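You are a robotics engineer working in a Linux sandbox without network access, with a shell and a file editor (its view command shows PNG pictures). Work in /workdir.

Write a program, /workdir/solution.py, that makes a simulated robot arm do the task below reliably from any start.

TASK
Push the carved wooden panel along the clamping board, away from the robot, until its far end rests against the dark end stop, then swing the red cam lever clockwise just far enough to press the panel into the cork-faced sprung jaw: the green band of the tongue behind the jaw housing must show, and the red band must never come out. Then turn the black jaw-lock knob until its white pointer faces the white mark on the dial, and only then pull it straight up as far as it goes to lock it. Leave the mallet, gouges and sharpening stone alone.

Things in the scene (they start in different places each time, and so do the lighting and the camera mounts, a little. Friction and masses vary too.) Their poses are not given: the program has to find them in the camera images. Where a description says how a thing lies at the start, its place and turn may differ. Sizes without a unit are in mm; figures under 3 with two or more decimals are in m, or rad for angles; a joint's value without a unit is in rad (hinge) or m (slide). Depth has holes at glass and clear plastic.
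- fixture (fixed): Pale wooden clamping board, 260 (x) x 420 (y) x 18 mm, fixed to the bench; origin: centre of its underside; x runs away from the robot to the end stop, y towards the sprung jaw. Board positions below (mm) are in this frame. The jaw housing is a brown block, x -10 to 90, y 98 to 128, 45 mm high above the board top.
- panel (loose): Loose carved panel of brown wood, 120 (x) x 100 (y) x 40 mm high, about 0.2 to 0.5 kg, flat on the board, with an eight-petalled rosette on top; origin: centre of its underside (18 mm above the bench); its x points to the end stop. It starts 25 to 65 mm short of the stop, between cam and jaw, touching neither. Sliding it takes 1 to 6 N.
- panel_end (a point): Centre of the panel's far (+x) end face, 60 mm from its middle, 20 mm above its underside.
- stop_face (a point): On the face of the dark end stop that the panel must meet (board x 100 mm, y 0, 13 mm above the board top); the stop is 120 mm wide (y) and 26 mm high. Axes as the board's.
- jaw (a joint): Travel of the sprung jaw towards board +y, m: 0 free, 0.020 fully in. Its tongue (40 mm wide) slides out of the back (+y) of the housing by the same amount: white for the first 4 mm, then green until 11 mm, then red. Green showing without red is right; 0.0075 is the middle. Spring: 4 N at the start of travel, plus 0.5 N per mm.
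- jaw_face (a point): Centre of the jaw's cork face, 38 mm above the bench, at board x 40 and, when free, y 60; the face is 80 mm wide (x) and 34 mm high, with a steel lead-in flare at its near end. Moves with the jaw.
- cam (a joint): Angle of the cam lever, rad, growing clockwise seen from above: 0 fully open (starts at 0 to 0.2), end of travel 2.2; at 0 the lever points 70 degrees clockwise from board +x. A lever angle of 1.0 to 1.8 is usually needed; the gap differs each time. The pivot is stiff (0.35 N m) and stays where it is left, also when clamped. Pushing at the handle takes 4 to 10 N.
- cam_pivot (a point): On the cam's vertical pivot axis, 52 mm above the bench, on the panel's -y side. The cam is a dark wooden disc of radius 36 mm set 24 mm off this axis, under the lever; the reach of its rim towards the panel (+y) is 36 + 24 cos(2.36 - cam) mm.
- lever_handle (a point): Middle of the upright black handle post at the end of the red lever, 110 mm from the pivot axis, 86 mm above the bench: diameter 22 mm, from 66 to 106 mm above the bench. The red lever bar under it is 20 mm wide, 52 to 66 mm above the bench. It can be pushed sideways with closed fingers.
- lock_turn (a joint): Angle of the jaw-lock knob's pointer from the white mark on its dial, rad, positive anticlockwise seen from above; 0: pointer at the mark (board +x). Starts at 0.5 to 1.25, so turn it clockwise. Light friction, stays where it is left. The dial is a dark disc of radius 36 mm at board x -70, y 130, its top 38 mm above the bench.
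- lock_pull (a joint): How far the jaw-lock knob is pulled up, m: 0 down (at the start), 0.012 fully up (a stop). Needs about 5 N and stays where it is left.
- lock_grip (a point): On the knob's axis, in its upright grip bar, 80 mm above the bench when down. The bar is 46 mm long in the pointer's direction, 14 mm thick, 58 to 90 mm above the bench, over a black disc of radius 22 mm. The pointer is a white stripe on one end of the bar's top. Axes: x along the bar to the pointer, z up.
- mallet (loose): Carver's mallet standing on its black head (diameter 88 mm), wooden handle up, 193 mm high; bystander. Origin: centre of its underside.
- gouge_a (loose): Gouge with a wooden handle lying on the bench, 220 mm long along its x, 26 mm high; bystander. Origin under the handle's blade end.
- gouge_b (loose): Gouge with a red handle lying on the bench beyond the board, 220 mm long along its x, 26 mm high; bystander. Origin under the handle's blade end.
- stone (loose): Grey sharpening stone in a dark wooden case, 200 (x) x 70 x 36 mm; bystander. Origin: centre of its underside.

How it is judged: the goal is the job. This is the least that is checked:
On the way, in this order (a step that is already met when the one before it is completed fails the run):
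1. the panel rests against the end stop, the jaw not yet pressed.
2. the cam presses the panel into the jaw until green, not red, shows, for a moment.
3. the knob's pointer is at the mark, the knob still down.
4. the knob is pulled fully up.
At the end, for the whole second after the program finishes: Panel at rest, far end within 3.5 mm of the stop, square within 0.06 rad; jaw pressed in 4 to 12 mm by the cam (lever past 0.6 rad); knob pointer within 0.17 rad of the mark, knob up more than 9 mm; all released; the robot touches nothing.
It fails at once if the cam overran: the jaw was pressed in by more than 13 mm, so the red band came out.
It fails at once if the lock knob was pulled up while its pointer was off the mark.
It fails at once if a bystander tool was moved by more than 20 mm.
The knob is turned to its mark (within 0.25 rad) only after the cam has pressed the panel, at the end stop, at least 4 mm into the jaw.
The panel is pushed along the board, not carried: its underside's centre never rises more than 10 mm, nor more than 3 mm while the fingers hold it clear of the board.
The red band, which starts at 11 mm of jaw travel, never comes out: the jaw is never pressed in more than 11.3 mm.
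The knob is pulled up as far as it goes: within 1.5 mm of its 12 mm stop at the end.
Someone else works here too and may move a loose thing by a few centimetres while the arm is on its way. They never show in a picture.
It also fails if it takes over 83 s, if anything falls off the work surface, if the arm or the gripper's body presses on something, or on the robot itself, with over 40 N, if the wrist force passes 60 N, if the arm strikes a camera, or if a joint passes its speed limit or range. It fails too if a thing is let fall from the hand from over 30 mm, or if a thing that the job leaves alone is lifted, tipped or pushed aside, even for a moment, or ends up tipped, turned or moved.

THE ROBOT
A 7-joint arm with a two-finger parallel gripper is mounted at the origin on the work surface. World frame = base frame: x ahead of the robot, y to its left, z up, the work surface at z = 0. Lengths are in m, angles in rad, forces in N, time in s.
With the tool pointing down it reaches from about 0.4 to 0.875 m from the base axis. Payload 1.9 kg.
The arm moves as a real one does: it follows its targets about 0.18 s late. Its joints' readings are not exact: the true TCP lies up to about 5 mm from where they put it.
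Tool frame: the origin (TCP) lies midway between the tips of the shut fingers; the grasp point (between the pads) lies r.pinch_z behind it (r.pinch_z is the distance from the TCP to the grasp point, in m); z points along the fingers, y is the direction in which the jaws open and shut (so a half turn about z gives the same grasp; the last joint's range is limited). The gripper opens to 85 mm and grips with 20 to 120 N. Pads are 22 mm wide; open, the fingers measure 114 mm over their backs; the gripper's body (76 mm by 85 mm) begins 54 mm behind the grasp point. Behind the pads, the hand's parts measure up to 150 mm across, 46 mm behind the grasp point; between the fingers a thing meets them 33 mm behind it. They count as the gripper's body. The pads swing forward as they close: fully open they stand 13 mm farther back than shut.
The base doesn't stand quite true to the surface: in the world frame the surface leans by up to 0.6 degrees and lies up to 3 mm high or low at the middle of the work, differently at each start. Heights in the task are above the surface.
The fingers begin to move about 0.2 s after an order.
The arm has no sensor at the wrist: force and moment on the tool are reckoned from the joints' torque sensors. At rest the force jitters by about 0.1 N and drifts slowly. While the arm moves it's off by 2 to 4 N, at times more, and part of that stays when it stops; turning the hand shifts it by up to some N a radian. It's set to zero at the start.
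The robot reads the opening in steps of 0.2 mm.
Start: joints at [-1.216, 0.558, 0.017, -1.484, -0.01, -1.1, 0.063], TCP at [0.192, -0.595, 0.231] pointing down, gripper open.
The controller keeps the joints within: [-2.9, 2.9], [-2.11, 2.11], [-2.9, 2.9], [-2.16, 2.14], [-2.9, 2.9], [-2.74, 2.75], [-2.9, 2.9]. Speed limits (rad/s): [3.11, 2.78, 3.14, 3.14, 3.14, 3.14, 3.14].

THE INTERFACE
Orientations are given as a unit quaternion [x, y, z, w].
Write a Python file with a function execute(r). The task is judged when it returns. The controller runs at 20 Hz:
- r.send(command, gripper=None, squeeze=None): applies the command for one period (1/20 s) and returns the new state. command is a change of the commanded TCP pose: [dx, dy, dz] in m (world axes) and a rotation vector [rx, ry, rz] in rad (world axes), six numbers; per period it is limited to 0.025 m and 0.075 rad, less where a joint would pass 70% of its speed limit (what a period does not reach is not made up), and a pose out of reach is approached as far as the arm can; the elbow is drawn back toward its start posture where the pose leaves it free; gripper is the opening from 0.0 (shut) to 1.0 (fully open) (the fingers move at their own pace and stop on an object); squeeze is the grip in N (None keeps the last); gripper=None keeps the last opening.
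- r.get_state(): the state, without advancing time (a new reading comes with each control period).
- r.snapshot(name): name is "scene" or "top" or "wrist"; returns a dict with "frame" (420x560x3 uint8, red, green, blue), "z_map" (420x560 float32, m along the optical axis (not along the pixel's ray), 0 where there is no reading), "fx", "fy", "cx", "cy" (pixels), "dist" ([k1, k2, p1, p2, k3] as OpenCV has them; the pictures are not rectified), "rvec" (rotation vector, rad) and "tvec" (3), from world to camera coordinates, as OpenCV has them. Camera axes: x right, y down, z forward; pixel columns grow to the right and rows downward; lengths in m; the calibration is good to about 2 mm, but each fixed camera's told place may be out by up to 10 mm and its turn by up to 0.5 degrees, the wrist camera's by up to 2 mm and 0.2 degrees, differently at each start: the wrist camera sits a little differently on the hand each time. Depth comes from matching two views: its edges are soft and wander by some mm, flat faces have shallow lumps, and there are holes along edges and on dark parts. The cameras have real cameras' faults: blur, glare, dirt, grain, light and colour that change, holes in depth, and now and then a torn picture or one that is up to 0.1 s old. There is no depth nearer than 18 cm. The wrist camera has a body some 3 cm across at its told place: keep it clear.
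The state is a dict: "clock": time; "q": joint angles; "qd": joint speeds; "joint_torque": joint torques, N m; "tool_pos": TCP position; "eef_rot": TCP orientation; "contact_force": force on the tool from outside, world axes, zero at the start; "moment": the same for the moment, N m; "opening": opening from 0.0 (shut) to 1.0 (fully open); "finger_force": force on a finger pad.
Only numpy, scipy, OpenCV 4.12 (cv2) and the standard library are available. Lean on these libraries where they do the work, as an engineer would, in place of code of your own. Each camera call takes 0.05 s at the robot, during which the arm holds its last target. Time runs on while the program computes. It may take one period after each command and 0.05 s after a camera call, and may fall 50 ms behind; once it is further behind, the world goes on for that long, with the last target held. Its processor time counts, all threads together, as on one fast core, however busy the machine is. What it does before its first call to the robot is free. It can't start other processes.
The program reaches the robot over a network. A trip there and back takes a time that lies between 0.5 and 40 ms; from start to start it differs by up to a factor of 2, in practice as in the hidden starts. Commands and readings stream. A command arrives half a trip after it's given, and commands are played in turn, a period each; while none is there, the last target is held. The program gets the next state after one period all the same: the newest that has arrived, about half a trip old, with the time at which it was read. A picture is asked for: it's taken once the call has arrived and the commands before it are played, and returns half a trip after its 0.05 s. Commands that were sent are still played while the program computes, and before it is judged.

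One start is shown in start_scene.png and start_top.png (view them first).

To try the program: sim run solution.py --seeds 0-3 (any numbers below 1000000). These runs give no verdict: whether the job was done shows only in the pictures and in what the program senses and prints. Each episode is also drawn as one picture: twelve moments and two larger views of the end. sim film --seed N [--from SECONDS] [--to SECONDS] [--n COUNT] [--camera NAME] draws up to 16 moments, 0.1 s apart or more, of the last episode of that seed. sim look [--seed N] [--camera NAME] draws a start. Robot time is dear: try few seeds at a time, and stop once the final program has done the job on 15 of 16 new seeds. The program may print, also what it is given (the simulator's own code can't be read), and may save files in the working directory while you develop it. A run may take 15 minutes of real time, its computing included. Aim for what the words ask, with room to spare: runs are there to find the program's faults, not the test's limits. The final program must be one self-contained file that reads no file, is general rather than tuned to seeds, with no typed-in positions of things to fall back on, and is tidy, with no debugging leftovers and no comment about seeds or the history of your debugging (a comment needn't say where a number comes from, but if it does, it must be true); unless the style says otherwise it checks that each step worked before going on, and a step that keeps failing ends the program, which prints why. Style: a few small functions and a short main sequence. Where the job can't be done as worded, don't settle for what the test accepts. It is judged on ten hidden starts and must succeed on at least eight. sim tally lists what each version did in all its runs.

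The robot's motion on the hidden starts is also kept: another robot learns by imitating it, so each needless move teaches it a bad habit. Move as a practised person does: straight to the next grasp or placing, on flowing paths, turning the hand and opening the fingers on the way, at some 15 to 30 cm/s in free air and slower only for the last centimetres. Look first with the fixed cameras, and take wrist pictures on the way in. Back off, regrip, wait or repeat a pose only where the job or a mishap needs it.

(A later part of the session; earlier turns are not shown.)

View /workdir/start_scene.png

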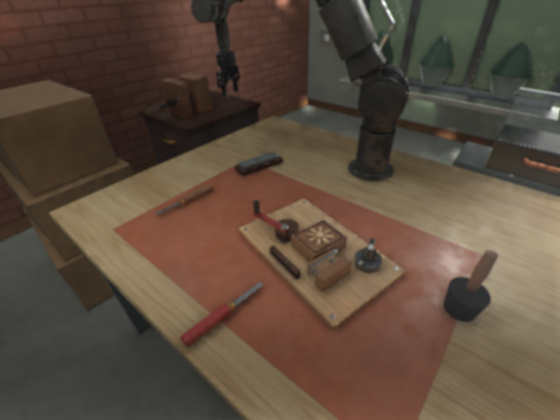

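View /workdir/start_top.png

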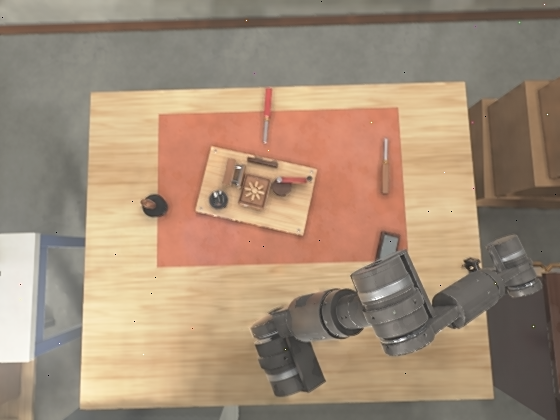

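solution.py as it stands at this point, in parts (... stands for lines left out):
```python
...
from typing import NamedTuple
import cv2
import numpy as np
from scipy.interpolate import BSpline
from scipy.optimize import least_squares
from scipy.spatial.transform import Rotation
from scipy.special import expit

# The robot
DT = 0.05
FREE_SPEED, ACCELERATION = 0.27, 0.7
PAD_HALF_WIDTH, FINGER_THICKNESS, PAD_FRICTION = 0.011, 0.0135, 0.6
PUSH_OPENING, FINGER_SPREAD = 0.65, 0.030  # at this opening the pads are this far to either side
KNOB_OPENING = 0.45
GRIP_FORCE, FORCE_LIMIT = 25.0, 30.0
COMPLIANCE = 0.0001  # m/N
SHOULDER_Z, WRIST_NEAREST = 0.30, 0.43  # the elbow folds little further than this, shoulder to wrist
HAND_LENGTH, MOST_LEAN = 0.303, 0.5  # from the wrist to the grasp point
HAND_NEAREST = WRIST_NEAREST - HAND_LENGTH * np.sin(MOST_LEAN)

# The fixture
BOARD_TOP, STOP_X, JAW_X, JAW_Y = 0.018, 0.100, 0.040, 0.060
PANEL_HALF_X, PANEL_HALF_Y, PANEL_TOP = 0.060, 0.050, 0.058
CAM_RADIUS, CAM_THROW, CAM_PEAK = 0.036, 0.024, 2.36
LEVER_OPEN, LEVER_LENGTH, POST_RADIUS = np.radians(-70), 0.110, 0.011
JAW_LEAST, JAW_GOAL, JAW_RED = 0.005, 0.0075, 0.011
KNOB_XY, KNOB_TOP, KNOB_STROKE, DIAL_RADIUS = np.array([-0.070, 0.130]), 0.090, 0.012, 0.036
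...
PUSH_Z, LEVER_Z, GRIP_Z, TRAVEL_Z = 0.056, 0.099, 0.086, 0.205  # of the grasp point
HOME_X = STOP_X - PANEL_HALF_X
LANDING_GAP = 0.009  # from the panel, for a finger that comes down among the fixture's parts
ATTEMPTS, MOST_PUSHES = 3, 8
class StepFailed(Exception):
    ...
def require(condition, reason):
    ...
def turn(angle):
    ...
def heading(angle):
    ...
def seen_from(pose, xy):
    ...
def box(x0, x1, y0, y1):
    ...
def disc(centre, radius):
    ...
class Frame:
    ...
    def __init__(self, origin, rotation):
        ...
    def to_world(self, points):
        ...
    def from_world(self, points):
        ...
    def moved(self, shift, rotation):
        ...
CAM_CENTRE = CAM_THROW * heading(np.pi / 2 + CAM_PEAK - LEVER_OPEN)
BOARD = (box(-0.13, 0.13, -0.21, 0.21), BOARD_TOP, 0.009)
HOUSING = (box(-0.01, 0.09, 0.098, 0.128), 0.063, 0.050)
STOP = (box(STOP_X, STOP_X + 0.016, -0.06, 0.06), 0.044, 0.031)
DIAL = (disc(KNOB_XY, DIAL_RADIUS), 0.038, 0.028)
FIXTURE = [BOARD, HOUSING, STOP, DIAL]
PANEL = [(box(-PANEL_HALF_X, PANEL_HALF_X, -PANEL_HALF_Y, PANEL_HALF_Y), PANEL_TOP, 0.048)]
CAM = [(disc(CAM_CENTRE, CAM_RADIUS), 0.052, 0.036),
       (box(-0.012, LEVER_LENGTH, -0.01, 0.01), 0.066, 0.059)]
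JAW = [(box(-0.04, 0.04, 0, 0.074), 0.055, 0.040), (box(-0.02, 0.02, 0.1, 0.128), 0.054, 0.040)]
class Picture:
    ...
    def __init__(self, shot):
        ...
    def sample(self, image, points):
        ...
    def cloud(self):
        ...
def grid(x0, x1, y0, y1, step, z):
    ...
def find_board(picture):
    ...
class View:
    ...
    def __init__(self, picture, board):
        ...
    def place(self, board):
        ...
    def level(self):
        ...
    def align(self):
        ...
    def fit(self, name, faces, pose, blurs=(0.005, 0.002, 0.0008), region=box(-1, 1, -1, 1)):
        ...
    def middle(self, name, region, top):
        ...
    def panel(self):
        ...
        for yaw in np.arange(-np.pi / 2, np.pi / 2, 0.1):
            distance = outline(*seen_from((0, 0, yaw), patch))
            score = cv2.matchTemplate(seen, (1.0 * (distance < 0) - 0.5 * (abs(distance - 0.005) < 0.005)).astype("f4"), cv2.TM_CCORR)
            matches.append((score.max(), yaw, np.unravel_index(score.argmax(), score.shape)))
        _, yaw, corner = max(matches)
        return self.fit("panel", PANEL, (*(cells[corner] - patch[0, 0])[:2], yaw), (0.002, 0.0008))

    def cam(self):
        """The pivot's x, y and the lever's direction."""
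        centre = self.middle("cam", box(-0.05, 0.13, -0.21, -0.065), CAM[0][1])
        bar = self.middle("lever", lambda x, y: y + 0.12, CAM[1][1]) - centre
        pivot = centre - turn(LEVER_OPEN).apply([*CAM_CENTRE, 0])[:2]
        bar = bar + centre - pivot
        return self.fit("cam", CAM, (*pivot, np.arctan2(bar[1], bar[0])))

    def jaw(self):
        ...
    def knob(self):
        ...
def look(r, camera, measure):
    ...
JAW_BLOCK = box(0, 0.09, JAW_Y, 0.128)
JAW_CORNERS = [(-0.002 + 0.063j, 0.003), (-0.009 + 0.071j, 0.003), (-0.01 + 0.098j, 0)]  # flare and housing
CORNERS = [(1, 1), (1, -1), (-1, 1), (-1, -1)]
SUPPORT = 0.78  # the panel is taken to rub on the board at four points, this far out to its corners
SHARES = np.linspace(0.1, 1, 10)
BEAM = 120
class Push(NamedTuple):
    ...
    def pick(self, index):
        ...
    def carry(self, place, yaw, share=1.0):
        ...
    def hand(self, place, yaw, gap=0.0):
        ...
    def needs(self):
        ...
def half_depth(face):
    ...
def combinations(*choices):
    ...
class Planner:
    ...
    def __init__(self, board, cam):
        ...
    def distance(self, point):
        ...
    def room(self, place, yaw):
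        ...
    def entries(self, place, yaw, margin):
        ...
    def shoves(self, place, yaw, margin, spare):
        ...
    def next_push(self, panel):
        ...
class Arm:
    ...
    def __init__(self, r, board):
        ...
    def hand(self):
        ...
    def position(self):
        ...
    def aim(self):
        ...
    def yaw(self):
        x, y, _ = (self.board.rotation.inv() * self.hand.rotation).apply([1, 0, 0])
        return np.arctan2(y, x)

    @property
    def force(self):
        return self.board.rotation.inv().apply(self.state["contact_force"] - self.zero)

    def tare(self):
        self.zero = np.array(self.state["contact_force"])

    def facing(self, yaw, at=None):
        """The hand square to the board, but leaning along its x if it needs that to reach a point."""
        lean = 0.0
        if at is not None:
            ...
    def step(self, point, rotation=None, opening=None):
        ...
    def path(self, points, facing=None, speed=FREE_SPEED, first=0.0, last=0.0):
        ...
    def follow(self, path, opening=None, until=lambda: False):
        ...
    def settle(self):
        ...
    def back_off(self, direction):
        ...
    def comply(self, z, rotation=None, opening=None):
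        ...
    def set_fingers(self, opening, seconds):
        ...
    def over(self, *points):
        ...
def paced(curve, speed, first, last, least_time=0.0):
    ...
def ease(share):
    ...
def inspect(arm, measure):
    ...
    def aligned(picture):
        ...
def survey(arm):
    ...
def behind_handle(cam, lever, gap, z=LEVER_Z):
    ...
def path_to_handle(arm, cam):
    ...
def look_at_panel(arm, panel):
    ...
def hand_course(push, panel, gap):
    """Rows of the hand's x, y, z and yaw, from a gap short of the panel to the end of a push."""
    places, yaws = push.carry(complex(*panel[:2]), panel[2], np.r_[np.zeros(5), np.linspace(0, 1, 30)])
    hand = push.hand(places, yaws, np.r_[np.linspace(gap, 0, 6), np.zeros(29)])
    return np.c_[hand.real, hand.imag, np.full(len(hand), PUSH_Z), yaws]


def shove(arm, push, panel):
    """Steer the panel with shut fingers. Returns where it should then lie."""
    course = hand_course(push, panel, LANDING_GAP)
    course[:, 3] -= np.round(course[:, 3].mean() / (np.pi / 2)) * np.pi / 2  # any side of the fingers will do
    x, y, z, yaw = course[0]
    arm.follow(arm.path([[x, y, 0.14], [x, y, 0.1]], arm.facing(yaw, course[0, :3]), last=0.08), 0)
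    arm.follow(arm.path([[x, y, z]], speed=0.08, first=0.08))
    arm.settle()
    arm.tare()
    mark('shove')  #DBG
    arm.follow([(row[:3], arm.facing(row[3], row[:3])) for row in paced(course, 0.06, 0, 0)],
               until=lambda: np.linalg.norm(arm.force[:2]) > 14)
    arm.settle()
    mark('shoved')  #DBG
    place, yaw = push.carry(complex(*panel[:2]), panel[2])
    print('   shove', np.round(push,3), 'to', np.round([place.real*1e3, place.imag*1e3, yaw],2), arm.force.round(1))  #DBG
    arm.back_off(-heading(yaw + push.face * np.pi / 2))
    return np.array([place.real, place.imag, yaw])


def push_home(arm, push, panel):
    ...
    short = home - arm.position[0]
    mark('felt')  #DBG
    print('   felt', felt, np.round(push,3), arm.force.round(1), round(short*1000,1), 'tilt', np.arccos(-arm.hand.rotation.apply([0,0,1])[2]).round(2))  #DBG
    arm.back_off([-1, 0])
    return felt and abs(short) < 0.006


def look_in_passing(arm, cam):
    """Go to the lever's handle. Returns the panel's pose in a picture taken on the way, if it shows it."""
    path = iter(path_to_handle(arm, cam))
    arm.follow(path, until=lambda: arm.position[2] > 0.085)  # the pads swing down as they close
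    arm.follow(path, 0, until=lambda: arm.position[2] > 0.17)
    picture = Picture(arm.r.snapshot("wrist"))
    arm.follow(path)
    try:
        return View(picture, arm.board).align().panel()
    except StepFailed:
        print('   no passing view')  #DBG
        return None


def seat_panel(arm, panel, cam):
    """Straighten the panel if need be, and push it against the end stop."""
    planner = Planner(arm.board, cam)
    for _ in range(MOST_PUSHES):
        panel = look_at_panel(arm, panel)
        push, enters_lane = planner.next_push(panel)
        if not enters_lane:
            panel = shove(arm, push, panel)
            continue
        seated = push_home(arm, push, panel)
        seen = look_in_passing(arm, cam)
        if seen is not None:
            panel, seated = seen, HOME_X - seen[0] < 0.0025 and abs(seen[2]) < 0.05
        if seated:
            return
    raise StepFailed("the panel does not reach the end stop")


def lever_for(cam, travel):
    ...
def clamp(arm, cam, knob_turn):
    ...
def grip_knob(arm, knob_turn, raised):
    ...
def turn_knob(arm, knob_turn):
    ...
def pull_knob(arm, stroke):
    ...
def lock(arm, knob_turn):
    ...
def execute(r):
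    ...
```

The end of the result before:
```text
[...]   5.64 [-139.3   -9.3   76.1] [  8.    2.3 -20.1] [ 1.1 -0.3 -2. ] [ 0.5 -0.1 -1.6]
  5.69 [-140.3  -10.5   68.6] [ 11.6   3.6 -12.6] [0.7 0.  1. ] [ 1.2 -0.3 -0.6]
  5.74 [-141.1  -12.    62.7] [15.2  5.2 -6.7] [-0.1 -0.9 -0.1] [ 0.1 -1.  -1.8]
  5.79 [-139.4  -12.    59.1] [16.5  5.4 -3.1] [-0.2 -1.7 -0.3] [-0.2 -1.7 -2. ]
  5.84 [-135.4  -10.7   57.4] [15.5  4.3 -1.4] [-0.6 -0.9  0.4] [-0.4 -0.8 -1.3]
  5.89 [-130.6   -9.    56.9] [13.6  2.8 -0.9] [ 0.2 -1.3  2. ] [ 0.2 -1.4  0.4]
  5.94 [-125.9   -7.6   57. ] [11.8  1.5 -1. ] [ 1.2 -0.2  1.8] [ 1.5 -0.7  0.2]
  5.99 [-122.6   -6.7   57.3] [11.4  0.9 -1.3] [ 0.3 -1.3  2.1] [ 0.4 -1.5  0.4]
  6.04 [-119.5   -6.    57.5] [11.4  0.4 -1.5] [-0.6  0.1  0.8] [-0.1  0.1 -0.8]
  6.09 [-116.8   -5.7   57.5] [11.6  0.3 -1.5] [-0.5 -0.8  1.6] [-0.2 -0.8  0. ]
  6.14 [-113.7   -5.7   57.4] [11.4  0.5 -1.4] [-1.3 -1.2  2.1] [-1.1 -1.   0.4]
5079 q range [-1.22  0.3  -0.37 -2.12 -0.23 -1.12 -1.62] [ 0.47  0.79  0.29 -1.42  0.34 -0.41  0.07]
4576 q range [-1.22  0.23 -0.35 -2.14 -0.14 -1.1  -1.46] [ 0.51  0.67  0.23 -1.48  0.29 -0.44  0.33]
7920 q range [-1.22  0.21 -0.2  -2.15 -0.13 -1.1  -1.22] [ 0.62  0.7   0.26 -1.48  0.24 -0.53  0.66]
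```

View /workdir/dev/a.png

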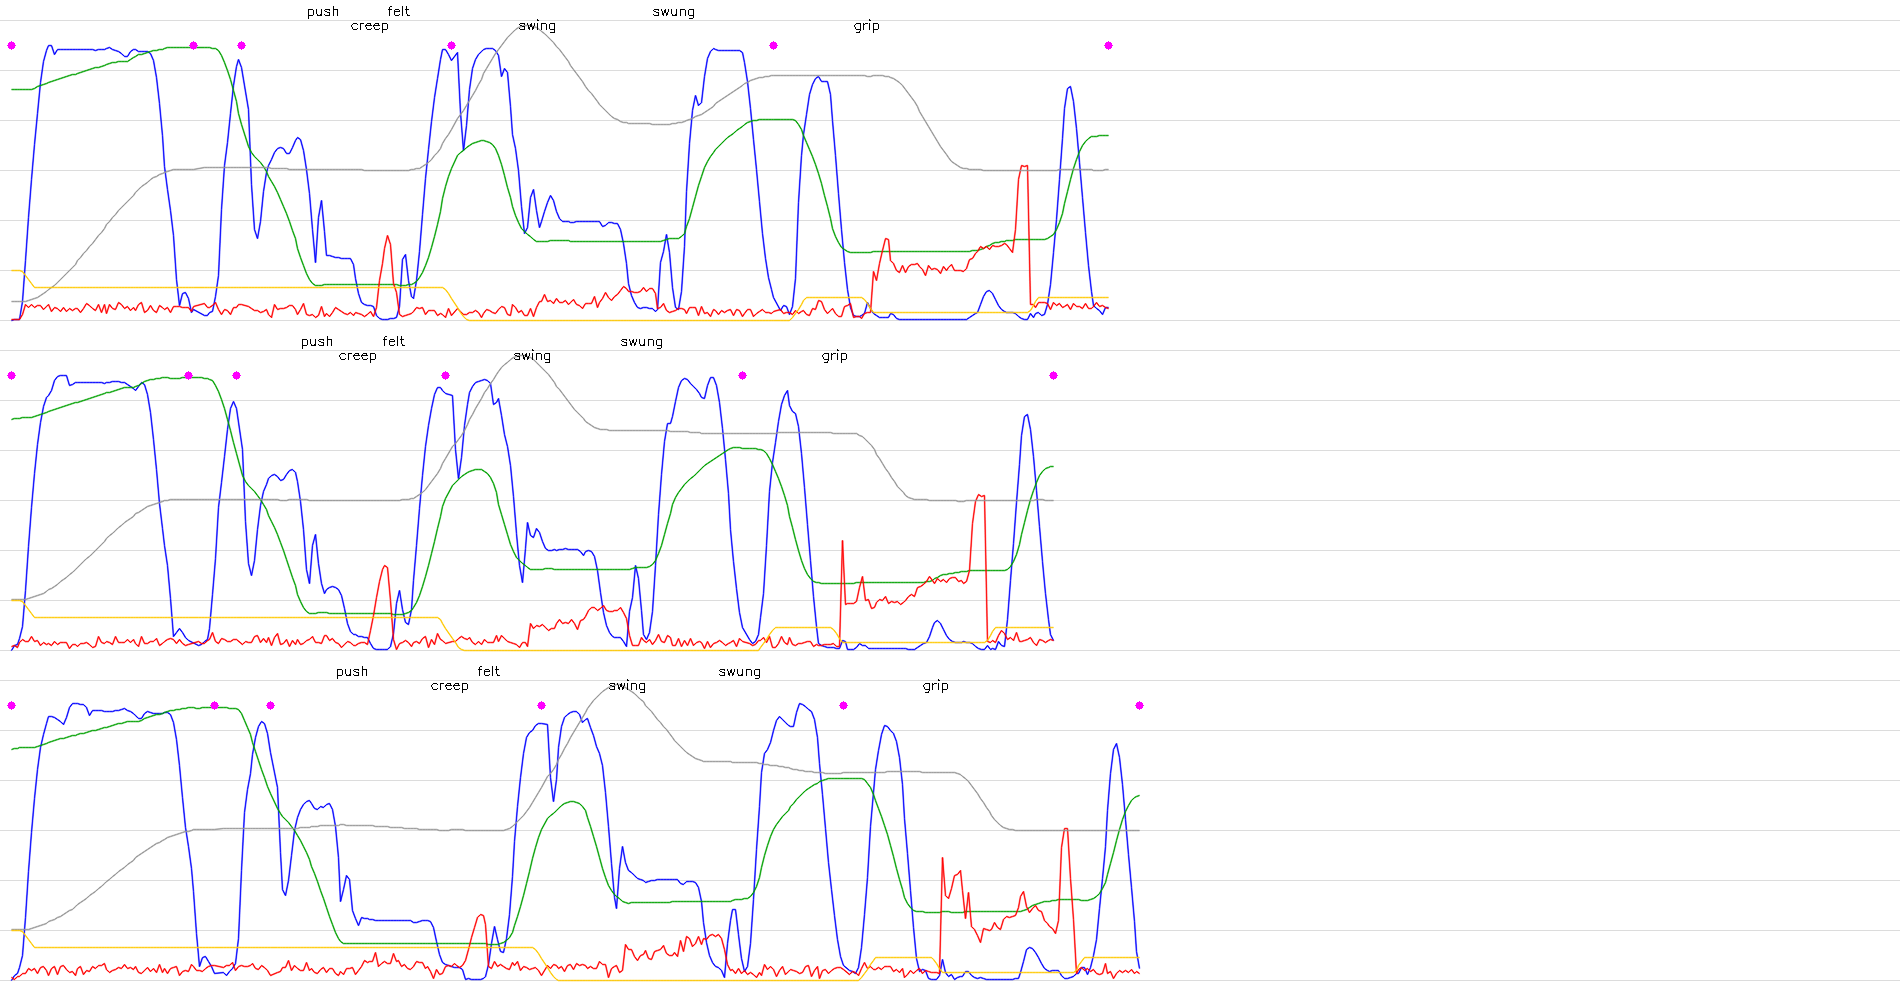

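```bash
cd /workdir && cp solution.py dev/before_guard.py && python3 - <<'E'
s=open('solution.py').read()
def rep(a,b):
    global s
    assert s.count(a)==1,a
    s=s.replace(a,b)
rep('''    def tare(self):
''','''    def blocked(self):
        return np.linalg.norm(self.force) > BLOCKED_FORCE

    def tare(self):
''')
rep("GRIP_FORCE, FORCE_LIMIT = 25.0, 30.0","GRIP_FORCE, BLOCKED_FORCE, FORCE_LIMIT = 25.0, 15.0, 30.0")
rep("FREE_SPEED, ACCELERATION = 0.27, 0.7","FREE_SPEED, PUSH_SPEED, ACCELERATION = 0.27, 0.06, 0.7")
a=s.index("def shove(arm"); b=s.index("def look_in_passing")
s=s[:a]+'''def hover(arm, start, yaw, opening):
    """Come down to just above the start of a push. The rest is slow: someone may have moved the panel."""
    points = [start + [0, 0, height] for height in (0.085, 0.045, 0.03)]
    arm.follow(arm.path(points, arm.facing(yaw, start), speed=0.2, first=0.05, last=PUSH_SPEED), opening)
    arm.tare()


def shove(arm, push, panel):
    """Steer the panel with shut fingers. Returns where it should then lie."""
    course = hand_course(push, panel, LANDING_GAP)
    course[:, 3] -= np.round(course[:, 3].mean() / (np.pi / 2)) * np.pi / 2  # any side of the fingers will do
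    hover(arm, course[0, :3], course[0, 3], 0)
    mark('land')  #DBG
    landing = arm.path([course[0, :3]], speed=PUSH_SPEED, first=PUSH_SPEED)
    slide = [(row[:3], arm.facing(row[3], row[:3])) for row in paced(course, PUSH_SPEED, 0, 0)]
    if not arm.follow(landing + slide, until=arm.blocked):
        arm.settle()
    mark('shoved')  #DBG
    place, yaw = push.carry(complex(*panel[:2]), panel[2])
    print('   shove', np.round(push,3), 'to', np.round([place.real*1e3, place.imag*1e3, yaw],2), arm.force.round(1))  #DBG
    arm.back_off(-heading(yaw + push.face * np.pi / 2))
    return np.array([place.real, place.imag, yaw])


def push_home(arm, push, panel):
    """Take the panel into the lane and along it with two fingers. True if it was felt to meet the stop."""
    course = hand_course(push, panel, 0.02)
    start, near = course[0, :3], course[2]
    end = np.array([HOME_X - PANEL_HALF_X - PAD_HALF_WIDTH, course[-1, 1], PUSH_Z])
    course = np.vstack([near, course[3:][course[3:, 0] < end[0] - 0.006]])
    course = np.vstack([course, np.linspace(course[-1], [*(end - [0.005, 0, 0]), 0], 30)])
    hover(arm, start, panel[2], PUSH_OPENING)
    mark('push')  #DBG
    landing = arm.path([start, near[:3]], speed=PUSH_SPEED, first=PUSH_SPEED, last=PUSH_SPEED)
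    slide = [(row[:3], arm.facing(row[3], start)) for row in paced(course, PUSH_SPEED, PUSH_SPEED, 0.012)]
    felt = arm.follow(landing + slide, until=arm.blocked)
    if not felt:
        arm.tare()
        mark('creep')  #DBG
        creep = arm.path([end + [0.012, 0, 0]], speed=0.012, first=0.012)
        felt = arm.follow(creep, until=lambda: arm.force[0] < -9)
    short = end[0] - arm.position[0]
    mark('felt')  #DBG
    print('   felt', felt, np.round(push,3), arm.force.round(1), round(short*1000,1), 'tilt', np.arccos(-arm.hand.rotation.apply([0,0,1])[2]).round(2))  #DBG
    arm.back_off([-1, 0])
    return felt and abs(short) < 0.006


'''+s[b:]
rep('''            panel = shove(arm, push, panel)
            continue
        seated = push_home(arm, push, panel)
        seen = look_in_passing(arm, cam)
        if seen is not None:
            panel, seated = seen, HOME_X - seen[0] < 0.0025 and abs(seen[2]) < 0.05
        if seated:
            return
''','''            panel = shove(arm, push, panel)
        elif push_home(arm, push, panel):
            panel = look_in_passing(arm, cam)
            if panel is None or (HOME_X - panel[0] < 0.0025 and abs(panel[2]) < 0.05):
                return
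''')
open('solution.py','w').write(s)
E
cat > dev/inject.txt <<'E'

_lap,_lf,_pk,_lip=look_at_panel,lever_for,pull_knob,look_in_passing
C={'lap':0,'lf':0,'pk':0,'lip':0}
def look_at_panel(arm,p):
    p=_lap(arm,p); C['lap']+=1
    if C['lap']==1: print('   INJECT panel seen 40 mm too far on'); p=p+[0.04,0,0] if abs(p[2])<.1 else p
    return p
def look_in_passing(arm,cam):
    p=_lip(arm,cam); C['lip']+=1
    if C['lip']==1 and p is not None: print('   INJECT panel seen short'); p=p-[0.01,0,0]
    return p
def lever_for(cam,t):
    C['lf']+=1
    if C['lf']==1: print('   INJECT short swing'); return _lf(cam,t-.004)
    return _lf(cam,t-.004)
def pull_knob(arm,s):
    C['pk']+=1
    if C['pk']==1:
        print('   INJECT short pull'); z=arm.aim[2]
        for i in range(12): arm.comply(z+min(i,8)*.001)
    else: _pk(arm,s)
E
cat solution.py dev/inject.txt dev/wrap.txt > dev/inj.py; sim run dev/inj.py --seeds 4,5 | grep -v -e printed -e "fit board"
```

```text
seed 4: stopped at 5.32 s: the force at the wrist passed 60 N (5.32 s, 0.06 s of it while the program computed)
  peaks (forces smoothed over 0.04 s; joint_speed as a share of its limit): {'wrist_N': 75.09, 'joint_speed': 0.19}
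       fit panel [ 7.548  1.142 -0.001] 0.001
       fit cam [ 50.193 -83.483  -1.31 ] 0.008
       fit panel [7.3   0.455 0.002] 0.0
       INJECT panel seen 40 mm too far on
       felt True [0. 0. 0. 0. 0.] [-15.2   5.8  85.9] 11.3 tilt 0.01
seed 5: stopped at 5.88 s: the force at the wrist passed 60 N (5.88 s, 0.06 s of it while the program computed)
  peaks (forces smoothed over 0.04 s; joint_speed as a share of its limit): {'wrist_N': 63.11, 'joint_speed': 0.2}
       fit panel [-20.121   3.135  -0.009] 0.008
       fit cam [ 49.866 -83.22   -1.304] 0.008
       fit panel [-20.844   2.344  -0.015] 0.0
       INJECT panel seen 40 mm too far on
seed 4 drawn, picture: /workdir/pics/film_66_4.png
seed 5 drawn, picture: /workdir/pics/film_66_5.png
2 run
```

```bash
cd /workdir && python3 - <<'E'
import sys,pickle; sys.path.insert(0,'.')
from solution import *
np.set_printoptions(suppress=True,linewidth=200)
L=pickle.load(open('dev/L4576.pkl','rb')); ims=[]
for n,i,c in L['p'][1:]:
    s=L['s'][i-1]; B=Frame(s['board'][0],Rotation.from_quat(s['board'][1])); p=Picture(c)
    print(n,i,s['pos'].round(3),B.from_world(p.camera.origin).round(3),(B.rotation.inv()*p.camera.rotation).apply([0,0,1]).round(2),round(s['yaw'],2),c['fx'])
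    ims.append(c['frame'][...,::-1])
cv2.imwrite('dev/a.png',np.hstack(ims[:3]))
E
```

View /workdir/dev/a.png

```text
wrist 62 [ 0.03  -0.012  0.291] [0.107 0.006 0.415] [-0.3  -0.01 -0.95] 0.0 529.8125
wrist 76 [-0.006 -0.003  0.216] [0.07  0.015 0.337] [-0.3   0.   -0.96] 0.0 529.8125
wrist 147 [-0.028 -0.017  0.172] [0.04  0.029 0.296] [-0.3  -0.13 -0.95] 0.42 529.8125
wrist 248 [-0.005  0.082  0.221] [0.045 0.143 0.345] [-0.23 -0.18 -0.95] 0.66 529.8125
wrist 354 [-0.071  0.128  0.205] [0.006 0.146 0.328] [-0.3  -0.   -0.95] -0.0 529.8125
```

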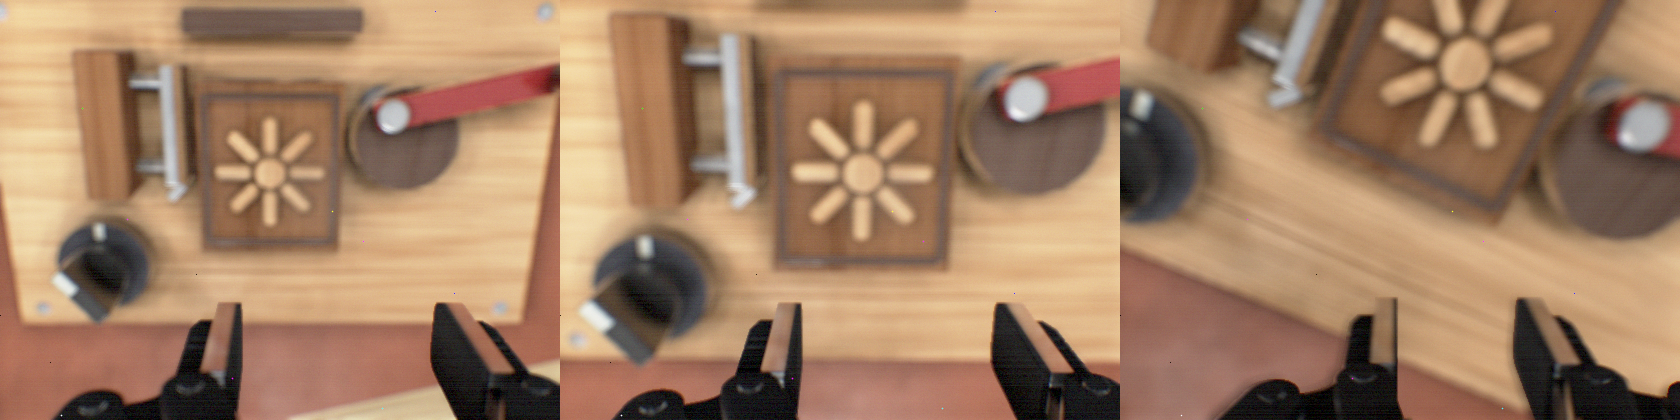

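```bash
cd /workdir && python3 - <<'E'
import pickle,glob,os,numpy as np
for f in sorted(glob.glob('dev/L*.pkl'),key=os.path.getmtime)[-13:]:
    L=pickle.load(open(f,'rb')); M=L['m']; out=[]
    for (n,i),(n2,j) in zip(M,M[1:]):
        if n in('shove','push'):
            F=np.array([s['F'] for s in L['s'][i:j]]); out.append('%s z %.1f xy %.1f'%(n,F[:,2].max(),np.linalg.norm(F[:,:2],axis=1).max()))
    print(f,out)
E
```

```text
dev/L6539.pkl ['shove z 2.7 xy 2.4', 'push z 0.8 xy 3.3']
dev/L1411.pkl ['shove z 1.3 xy 2.8', 'push z 7.1 xy 3.4']
dev/L9392.pkl ['shove z 1.3 xy 1.9', 'shove z 2.4 xy 3.4', 'push z 4.0 xy 3.4']
dev/L9456.pkl ['shove z 3.4 xy 2.7', 'shove z 1.0 xy 1.6', 'push z 3.8 xy 4.4']
dev/L5214.pkl ['shove z 1.2 xy 3.0', 'push z 3.7 xy 4.6']
dev/L4237.pkl ['shove z 1.3 xy 2.3', 'push z 3.2 xy 3.0']
dev/L5436.pkl ['shove z 1.9 xy 1.9', 'push z 0.7 xy 2.9']
dev/L3469.pkl ['shove z 0.8 xy 5.5', 'shove z 2.0 xy 2.1', 'push z 1.6 xy 2.6']
dev/L4517.pkl ['shove z 1.4 xy 1.8', 'push z 1.6 xy 4.0']
dev/L4714.pkl ['shove z 1.1 xy 2.5', 'push z 4.6 xy 4.4']
dev/L4576.pkl ['push z 1.6 xy 2.7']
dev/L5079.pkl ['push z 2.2 xy 2.3']
dev/L7920.pkl ['push z 5.2 xy 2.9']
```

```bash
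cd /workdir && python3 - <<'E'
s=open('solution.py').read()
def rep(a,b):
    global s
    assert s.count(a)==1,a
    s=s.replace(a,b)
rep("25.0, 15.0, 30.0","25.0, 12.0, 30.0")
rep("FREE_SPEED, PUSH_SPEED, ACCELERATION = 0.27, 0.06, 0.7","FREE_SPEED, PUSH_SPEED, LANDING_SPEED, ACCELERATION = 0.27, 0.06, 0.03, 0.7")
rep("(0.085, 0.045, 0.03)","(0.085, 0.045, 0.02)")
rep("first=0.05, last=PUSH_SPEED), opening)","first=0.05, last=LANDING_SPEED), opening)")
rep("landing = arm.path([course[0, :3]], speed=PUSH_SPEED, first=PUSH_SPEED)","landing = arm.path([course[0, :3]], speed=LANDING_SPEED, first=LANDING_SPEED)")
rep("landing = arm.path([start, near[:3]], speed=PUSH_SPEED, first=PUSH_SPEED, last=PUSH_SPEED)","landing = arm.path([start, near[:3]], speed=LANDING_SPEED, first=LANDING_SPEED, last=LANDING_SPEED)")
rep("paced(course, PUSH_SPEED, PUSH_SPEED, 0.012)","paced(course, PUSH_SPEED, LANDING_SPEED, 0.012)")
rep('''    start, near = course[0, :3], course[2]
''','''    start, near = course[0, :3], course[1]
''')
rep("np.vstack([near, course[3:][course[3:, 0] < end[0] - 0.006]])","np.vstack([near, course[2:][course[2:, 0] < end[0] - 0.006]])")
open('solution.py','w').write(s)
E
cat solution.py dev/inject.txt dev/wrap.txt > dev/inj.py; sim run dev/inj.py --seeds 4,5 | grep -v -e printed -e "fit board"
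```

```text
seed 4: stopped at 5.27 s: the force at the wrist passed 60 N (5.27 s, 0.06 s of it while the program computed)
  peaks (forces smoothed over 0.04 s; joint_speed as a share of its limit): {'wrist_N': 63.16, 'joint_speed': 0.19}
       fit panel [ 7.548  1.142 -0.001] 0.001
       fit cam [ 50.193 -83.483  -1.31 ] 0.008
       fit panel [7.3   0.455 0.002] 0.0
       INJECT panel seen 40 mm too far on
       felt True [0. 0. 0. 0. 0.] [-6.7  8.3 80.4] 12.0 tilt 0.0
seed 5: stopped at 5.92 s: the force at the wrist passed 60 N (5.92 s, 0.06 s of it while the program computed)
  peaks (forces smoothed over 0.04 s; joint_speed as a share of its limit): {'wrist_N': 68.55, 'joint_speed': 0.2}
       fit panel [-20.121   3.135  -0.009] 0.008
       fit cam [ 49.866 -83.22   -1.304] 0.008
       fit panel [-20.844   2.344  -0.015] 0.0
       INJECT panel seen 40 mm too far on
       felt True [0. 0. 0. 0. 0.] [-8.4  6.2 80. ] 40.0 tilt 0.02
seed 4 drawn, picture: /workdir/pics/film_68_4.png
seed 5 drawn, picture: /workdir/pics/film_68_5.png
2 run
```

```bash
cd /workdir && cat >> dev/inject.txt <<'E'
_s0=Arm.step
def _s1(self,*a,**k):
    _s0(self,*a,**k)
    if C['lap']==1 and C['lip']==0 and self.position[2]<.11 and C.setdefault('n',0)<25: C['n']+=1; print('  ',round(self.state['clock'],2),self.r.pinch_z,(self.position*1e3).round(1),(self.aim*1e3).round(1),self.force.round(1))
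Arm.step=_s1
E
cat solution.py dev/inject.txt dev/wrap.txt > dev/inj.py; sim run dev/inj.py --seeds 4 | grep -v -e printed -e "fit board"
```

```text
seed 4: stopped at 5.27 s: the force at the wrist passed 60 N (5.27 s, 0.06 s of it while the program computed)
  peaks (forces smoothed over 0.04 s; joint_speed as a share of its limit): {'wrist_N': 63.16, 'joint_speed': 0.19}
       fit panel [ 7.548  1.142 -0.001] 0.001
       fit cam [ 50.193 -83.483  -1.31 ] 0.008
       fit panel [7.3   0.455 0.002] 0.0
       INJECT panel seen 40 mm too far on
       4.89 0.0187 [-40.9   0.4 108. ] [-43.7   0.2  78.5] [ 3.7  1.1 -0.3]
       4.94 0.0187 [-41.5   0.3  98.8] [-43.7   0.2  76. ] [ 2.3 -0.3 -1.2]
       4.99 0.0187 [-42.1   0.2  91.1] [-43.7   0.2  74.5] [ 1.2  0.9 -0.7]
       5.04 0.0187 [-42.6   0.1  85. ] [-43.7   0.2  73. ] [0.9 0.1 1.1]
       5.09 0.0187 [-43.    0.   80.7] [-43.6   0.2  71.4] [0.5 2.1 1.2]
       5.14 0.0187 [-43.1  -0.   77.8] [-43.6   0.2  69.9] [ 0.3  1.4 -0.1]
       5.19 0.0187 [-43.    0.   75.9] [-43.5   0.2  68.4] [1.9 0.8 2. ]
       5.24 0.0187 [-43.   -0.1  75.4] [-43.4   0.2  66.9] [-6.7  8.3 80.4]
       felt True [0. 0. 0. 0. 0.] [-6.7  8.3 80.4] 12.0 tilt 0.0
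seed 4 drawn, picture: /workdir/pics/film_69_4.png
1 run
```

```bash
cd /workdir && python3 - <<'E'
s=open('solution.py').read()
def rep(a,b):
    global s
    assert s.count(a)==1,a
    s=s.replace(a,b)
rep("25.0, 12.0, 30.0","25.0, 15.0, 30.0")
rep("FREE_SPEED, PUSH_SPEED, LANDING_SPEED, ACCELERATION = 0.27, 0.06, 0.03, 0.7","FREE_SPEED, PUSH_SPEED, ACCELERATION = 0.27, 0.06, 0.7")
a=s.index("def hover(arm"); b=s.index("def shove(arm")
s=s[:a]+'''def hover(arm, start, yaw, opening):
    """Come down to just above the start of a push. False if a last look shows the panel moved under the fingers."""
    points = [start + [0, 0, height] for height in (0.1, 0.06, 0.025)]
    path = iter(arm.path(points, arm.facing(yaw, start), speed=0.2, first=0.05, last=PUSH_SPEED))
    arm.follow(path, opening, until=lambda: arm.position[2] < 0.155)
    spread = FINGER_SPREAD if opening else 0
    if look(arm.r, "wrist", lambda picture: View(picture, arm.board).covered((*start[:2], yaw), spread)):
        return False
    arm.follow(path)
    arm.tare()
    return True


'''+s[b:]
rep('''    def cam(self):
''','''    def covered(self, pose, spread):
        """Whether the panel's top lies under the fingers of a hand at a planar pose."""
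        top = self.points[abs(self.points[:, 2] - PANEL_TOP) < 0.01]
        fingers = box(-PAD_HALF_WIDTH, PAD_HALF_WIDTH, -spread - PAD_HALF_WIDTH, spread + PAD_HALF_WIDTH)
        print('   covered', np.sum(fingers(*seen_from(pose, top)) < 0), 'nearest', np.sort(fingers(*seen_from(pose, top)))[10].round(4), 'eye', self.eye.round(3), len(top))  #DBG
        return np.sum(fingers(*seen_from(pose, top)) < 0) > 30

    def cam(self):
''')
rep('''    hover(arm, course[0, :3], course[0, 3], 0)
''','''    if not hover(arm, course[0, :3], course[0, 3], 0):
        return panel
''')
rep('''    hover(arm, start, panel[2], PUSH_OPENING)
''','''    if not hover(arm, start, panel[2], PUSH_OPENING):
        return False
''')
s=s.replace("LANDING_SPEED","PUSH_SPEED")
open('solution.py','w').write(s)
E
sed -i '/^_s0=Arm.step/,$d' dev/inject.txt
cat solution.py dev/inject.txt dev/wrap.txt > dev/inj.py; sim run dev/inj.py --seeds 4,5 | grep -v -e printed -e "fit board"
```

```text
seed 4: ran (36.5 s, 0.06 s of it while the program computed)
  peaks (forces smoothed over 0.04 s; joint_speed as a share of its limit): {'wrist_N': 41.06, 'joint_speed': 0.39}
       fit panel [ 7.548  1.142 -0.001] 0.001
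       fit cam [ 50.193 -83.483  -1.31 ] 0.008
       fit panel [7.3   0.455 0.002] 0.0
       INJECT panel seen 40 mm too far on
       covered 2000 nearest -0.0109 eye [0.038 0.018 0.271] 25650
       fit panel [ 7.261  0.614 -0.004] 0.0
       covered 2 nearest 0.0144 eye [0.014 0.017 0.277] 19188
       felt True [0. 0. 0. 0. 0.] [-9.9  2.1  9.5] 1.5 tilt 0.0
       fit panel [40.03  -1.881  0.006] 0.0
       INJECT panel seen short
       fit panel [39.645 -2.475  0.008] 0.0
       covered 0 nearest 0.0186 eye [0.02  0.04  0.276] 17681
       felt True [0. 0. 0. 0. 0.] [-10.9   0.3  13.6] 1.3 tilt 0.0
       fit panel [40.047 -2.12   0.002] 0.0
       INJECT short swing
       cam goal 1.26 lag 0.7 [ 6.4 -2.5  1.8]
       fit jaw [40.886  3.812  0.004] 0.011
       cam goal 1.45 lag 0.9 [ 4.9 -4.5 -3.3]
       fit jaw [41.627  7.501  0.008] 0.014
       INJECT short pull
       knob -0.012 7.77
       knob 0.01 12.48
    Done: the panel is clamped and the jaw is locked.
       log 8947
seed 5: ran (37.23 s, 0.06 s of it while the program computed)
  peaks (forces smoothed over 0.04 s; joint_speed as a share of its limit): {'wrist_N': 39.01, 'joint_speed': 0.42}
       fit panel [-20.121   3.135  -0.009] 0.008
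       fit cam [ 49.866 -83.22   -1.304] 0.008
       fit panel [-20.844   2.344  -0.015] 0.0
       INJECT panel seen 40 mm too far on
       covered 1934 nearest -0.0109 eye [0.01  0.02  0.274] 21786
       fit panel [-20.686   2.393  -0.022] 0.001
       covered 0 nearest 0.0176 eye [-0.014  0.021  0.277] 15270
       felt True [ 0.     0.    -0.005  0.432  0.051] [-11.3   1.9  11.1] 2.5 tilt 0.01
       fit panel [39.795  2.22   0.002] 0.0
       INJECT panel seen short
       fit panel [39.863  3.106 -0.001] 0.0
       covered 0 nearest 0.0187 eye [0.021 0.046 0.276] 17416
       felt True [0. 0. 0. 0. 0.] [-10.4   2.   12.4] 2.4 tilt 0.01
       fit panel [39.666  2.682  0.006] 0.0
       INJECT short swing
       cam goal 1.25 lag 1.0 [ 2.7 -0.8  2. ]
       fit jaw [41.095  3.822  0.004] 0.013
       cam goal 1.43 lag 0.8 [ 3.7 -3.1  4.2]
       fit jaw [40.973  7.966  0.004] 0.02
       INJECT short pull
       knob 0.006 7.63
       knob 0.01 12.05
    Done: the panel is clamped and the jaw is locked.
       log 7835
seed 4 drawn, picture: /workdir/pics/film_71_4.png
seed 5 drawn, picture: /workdir/pics/film_71_5.png
2 run
```

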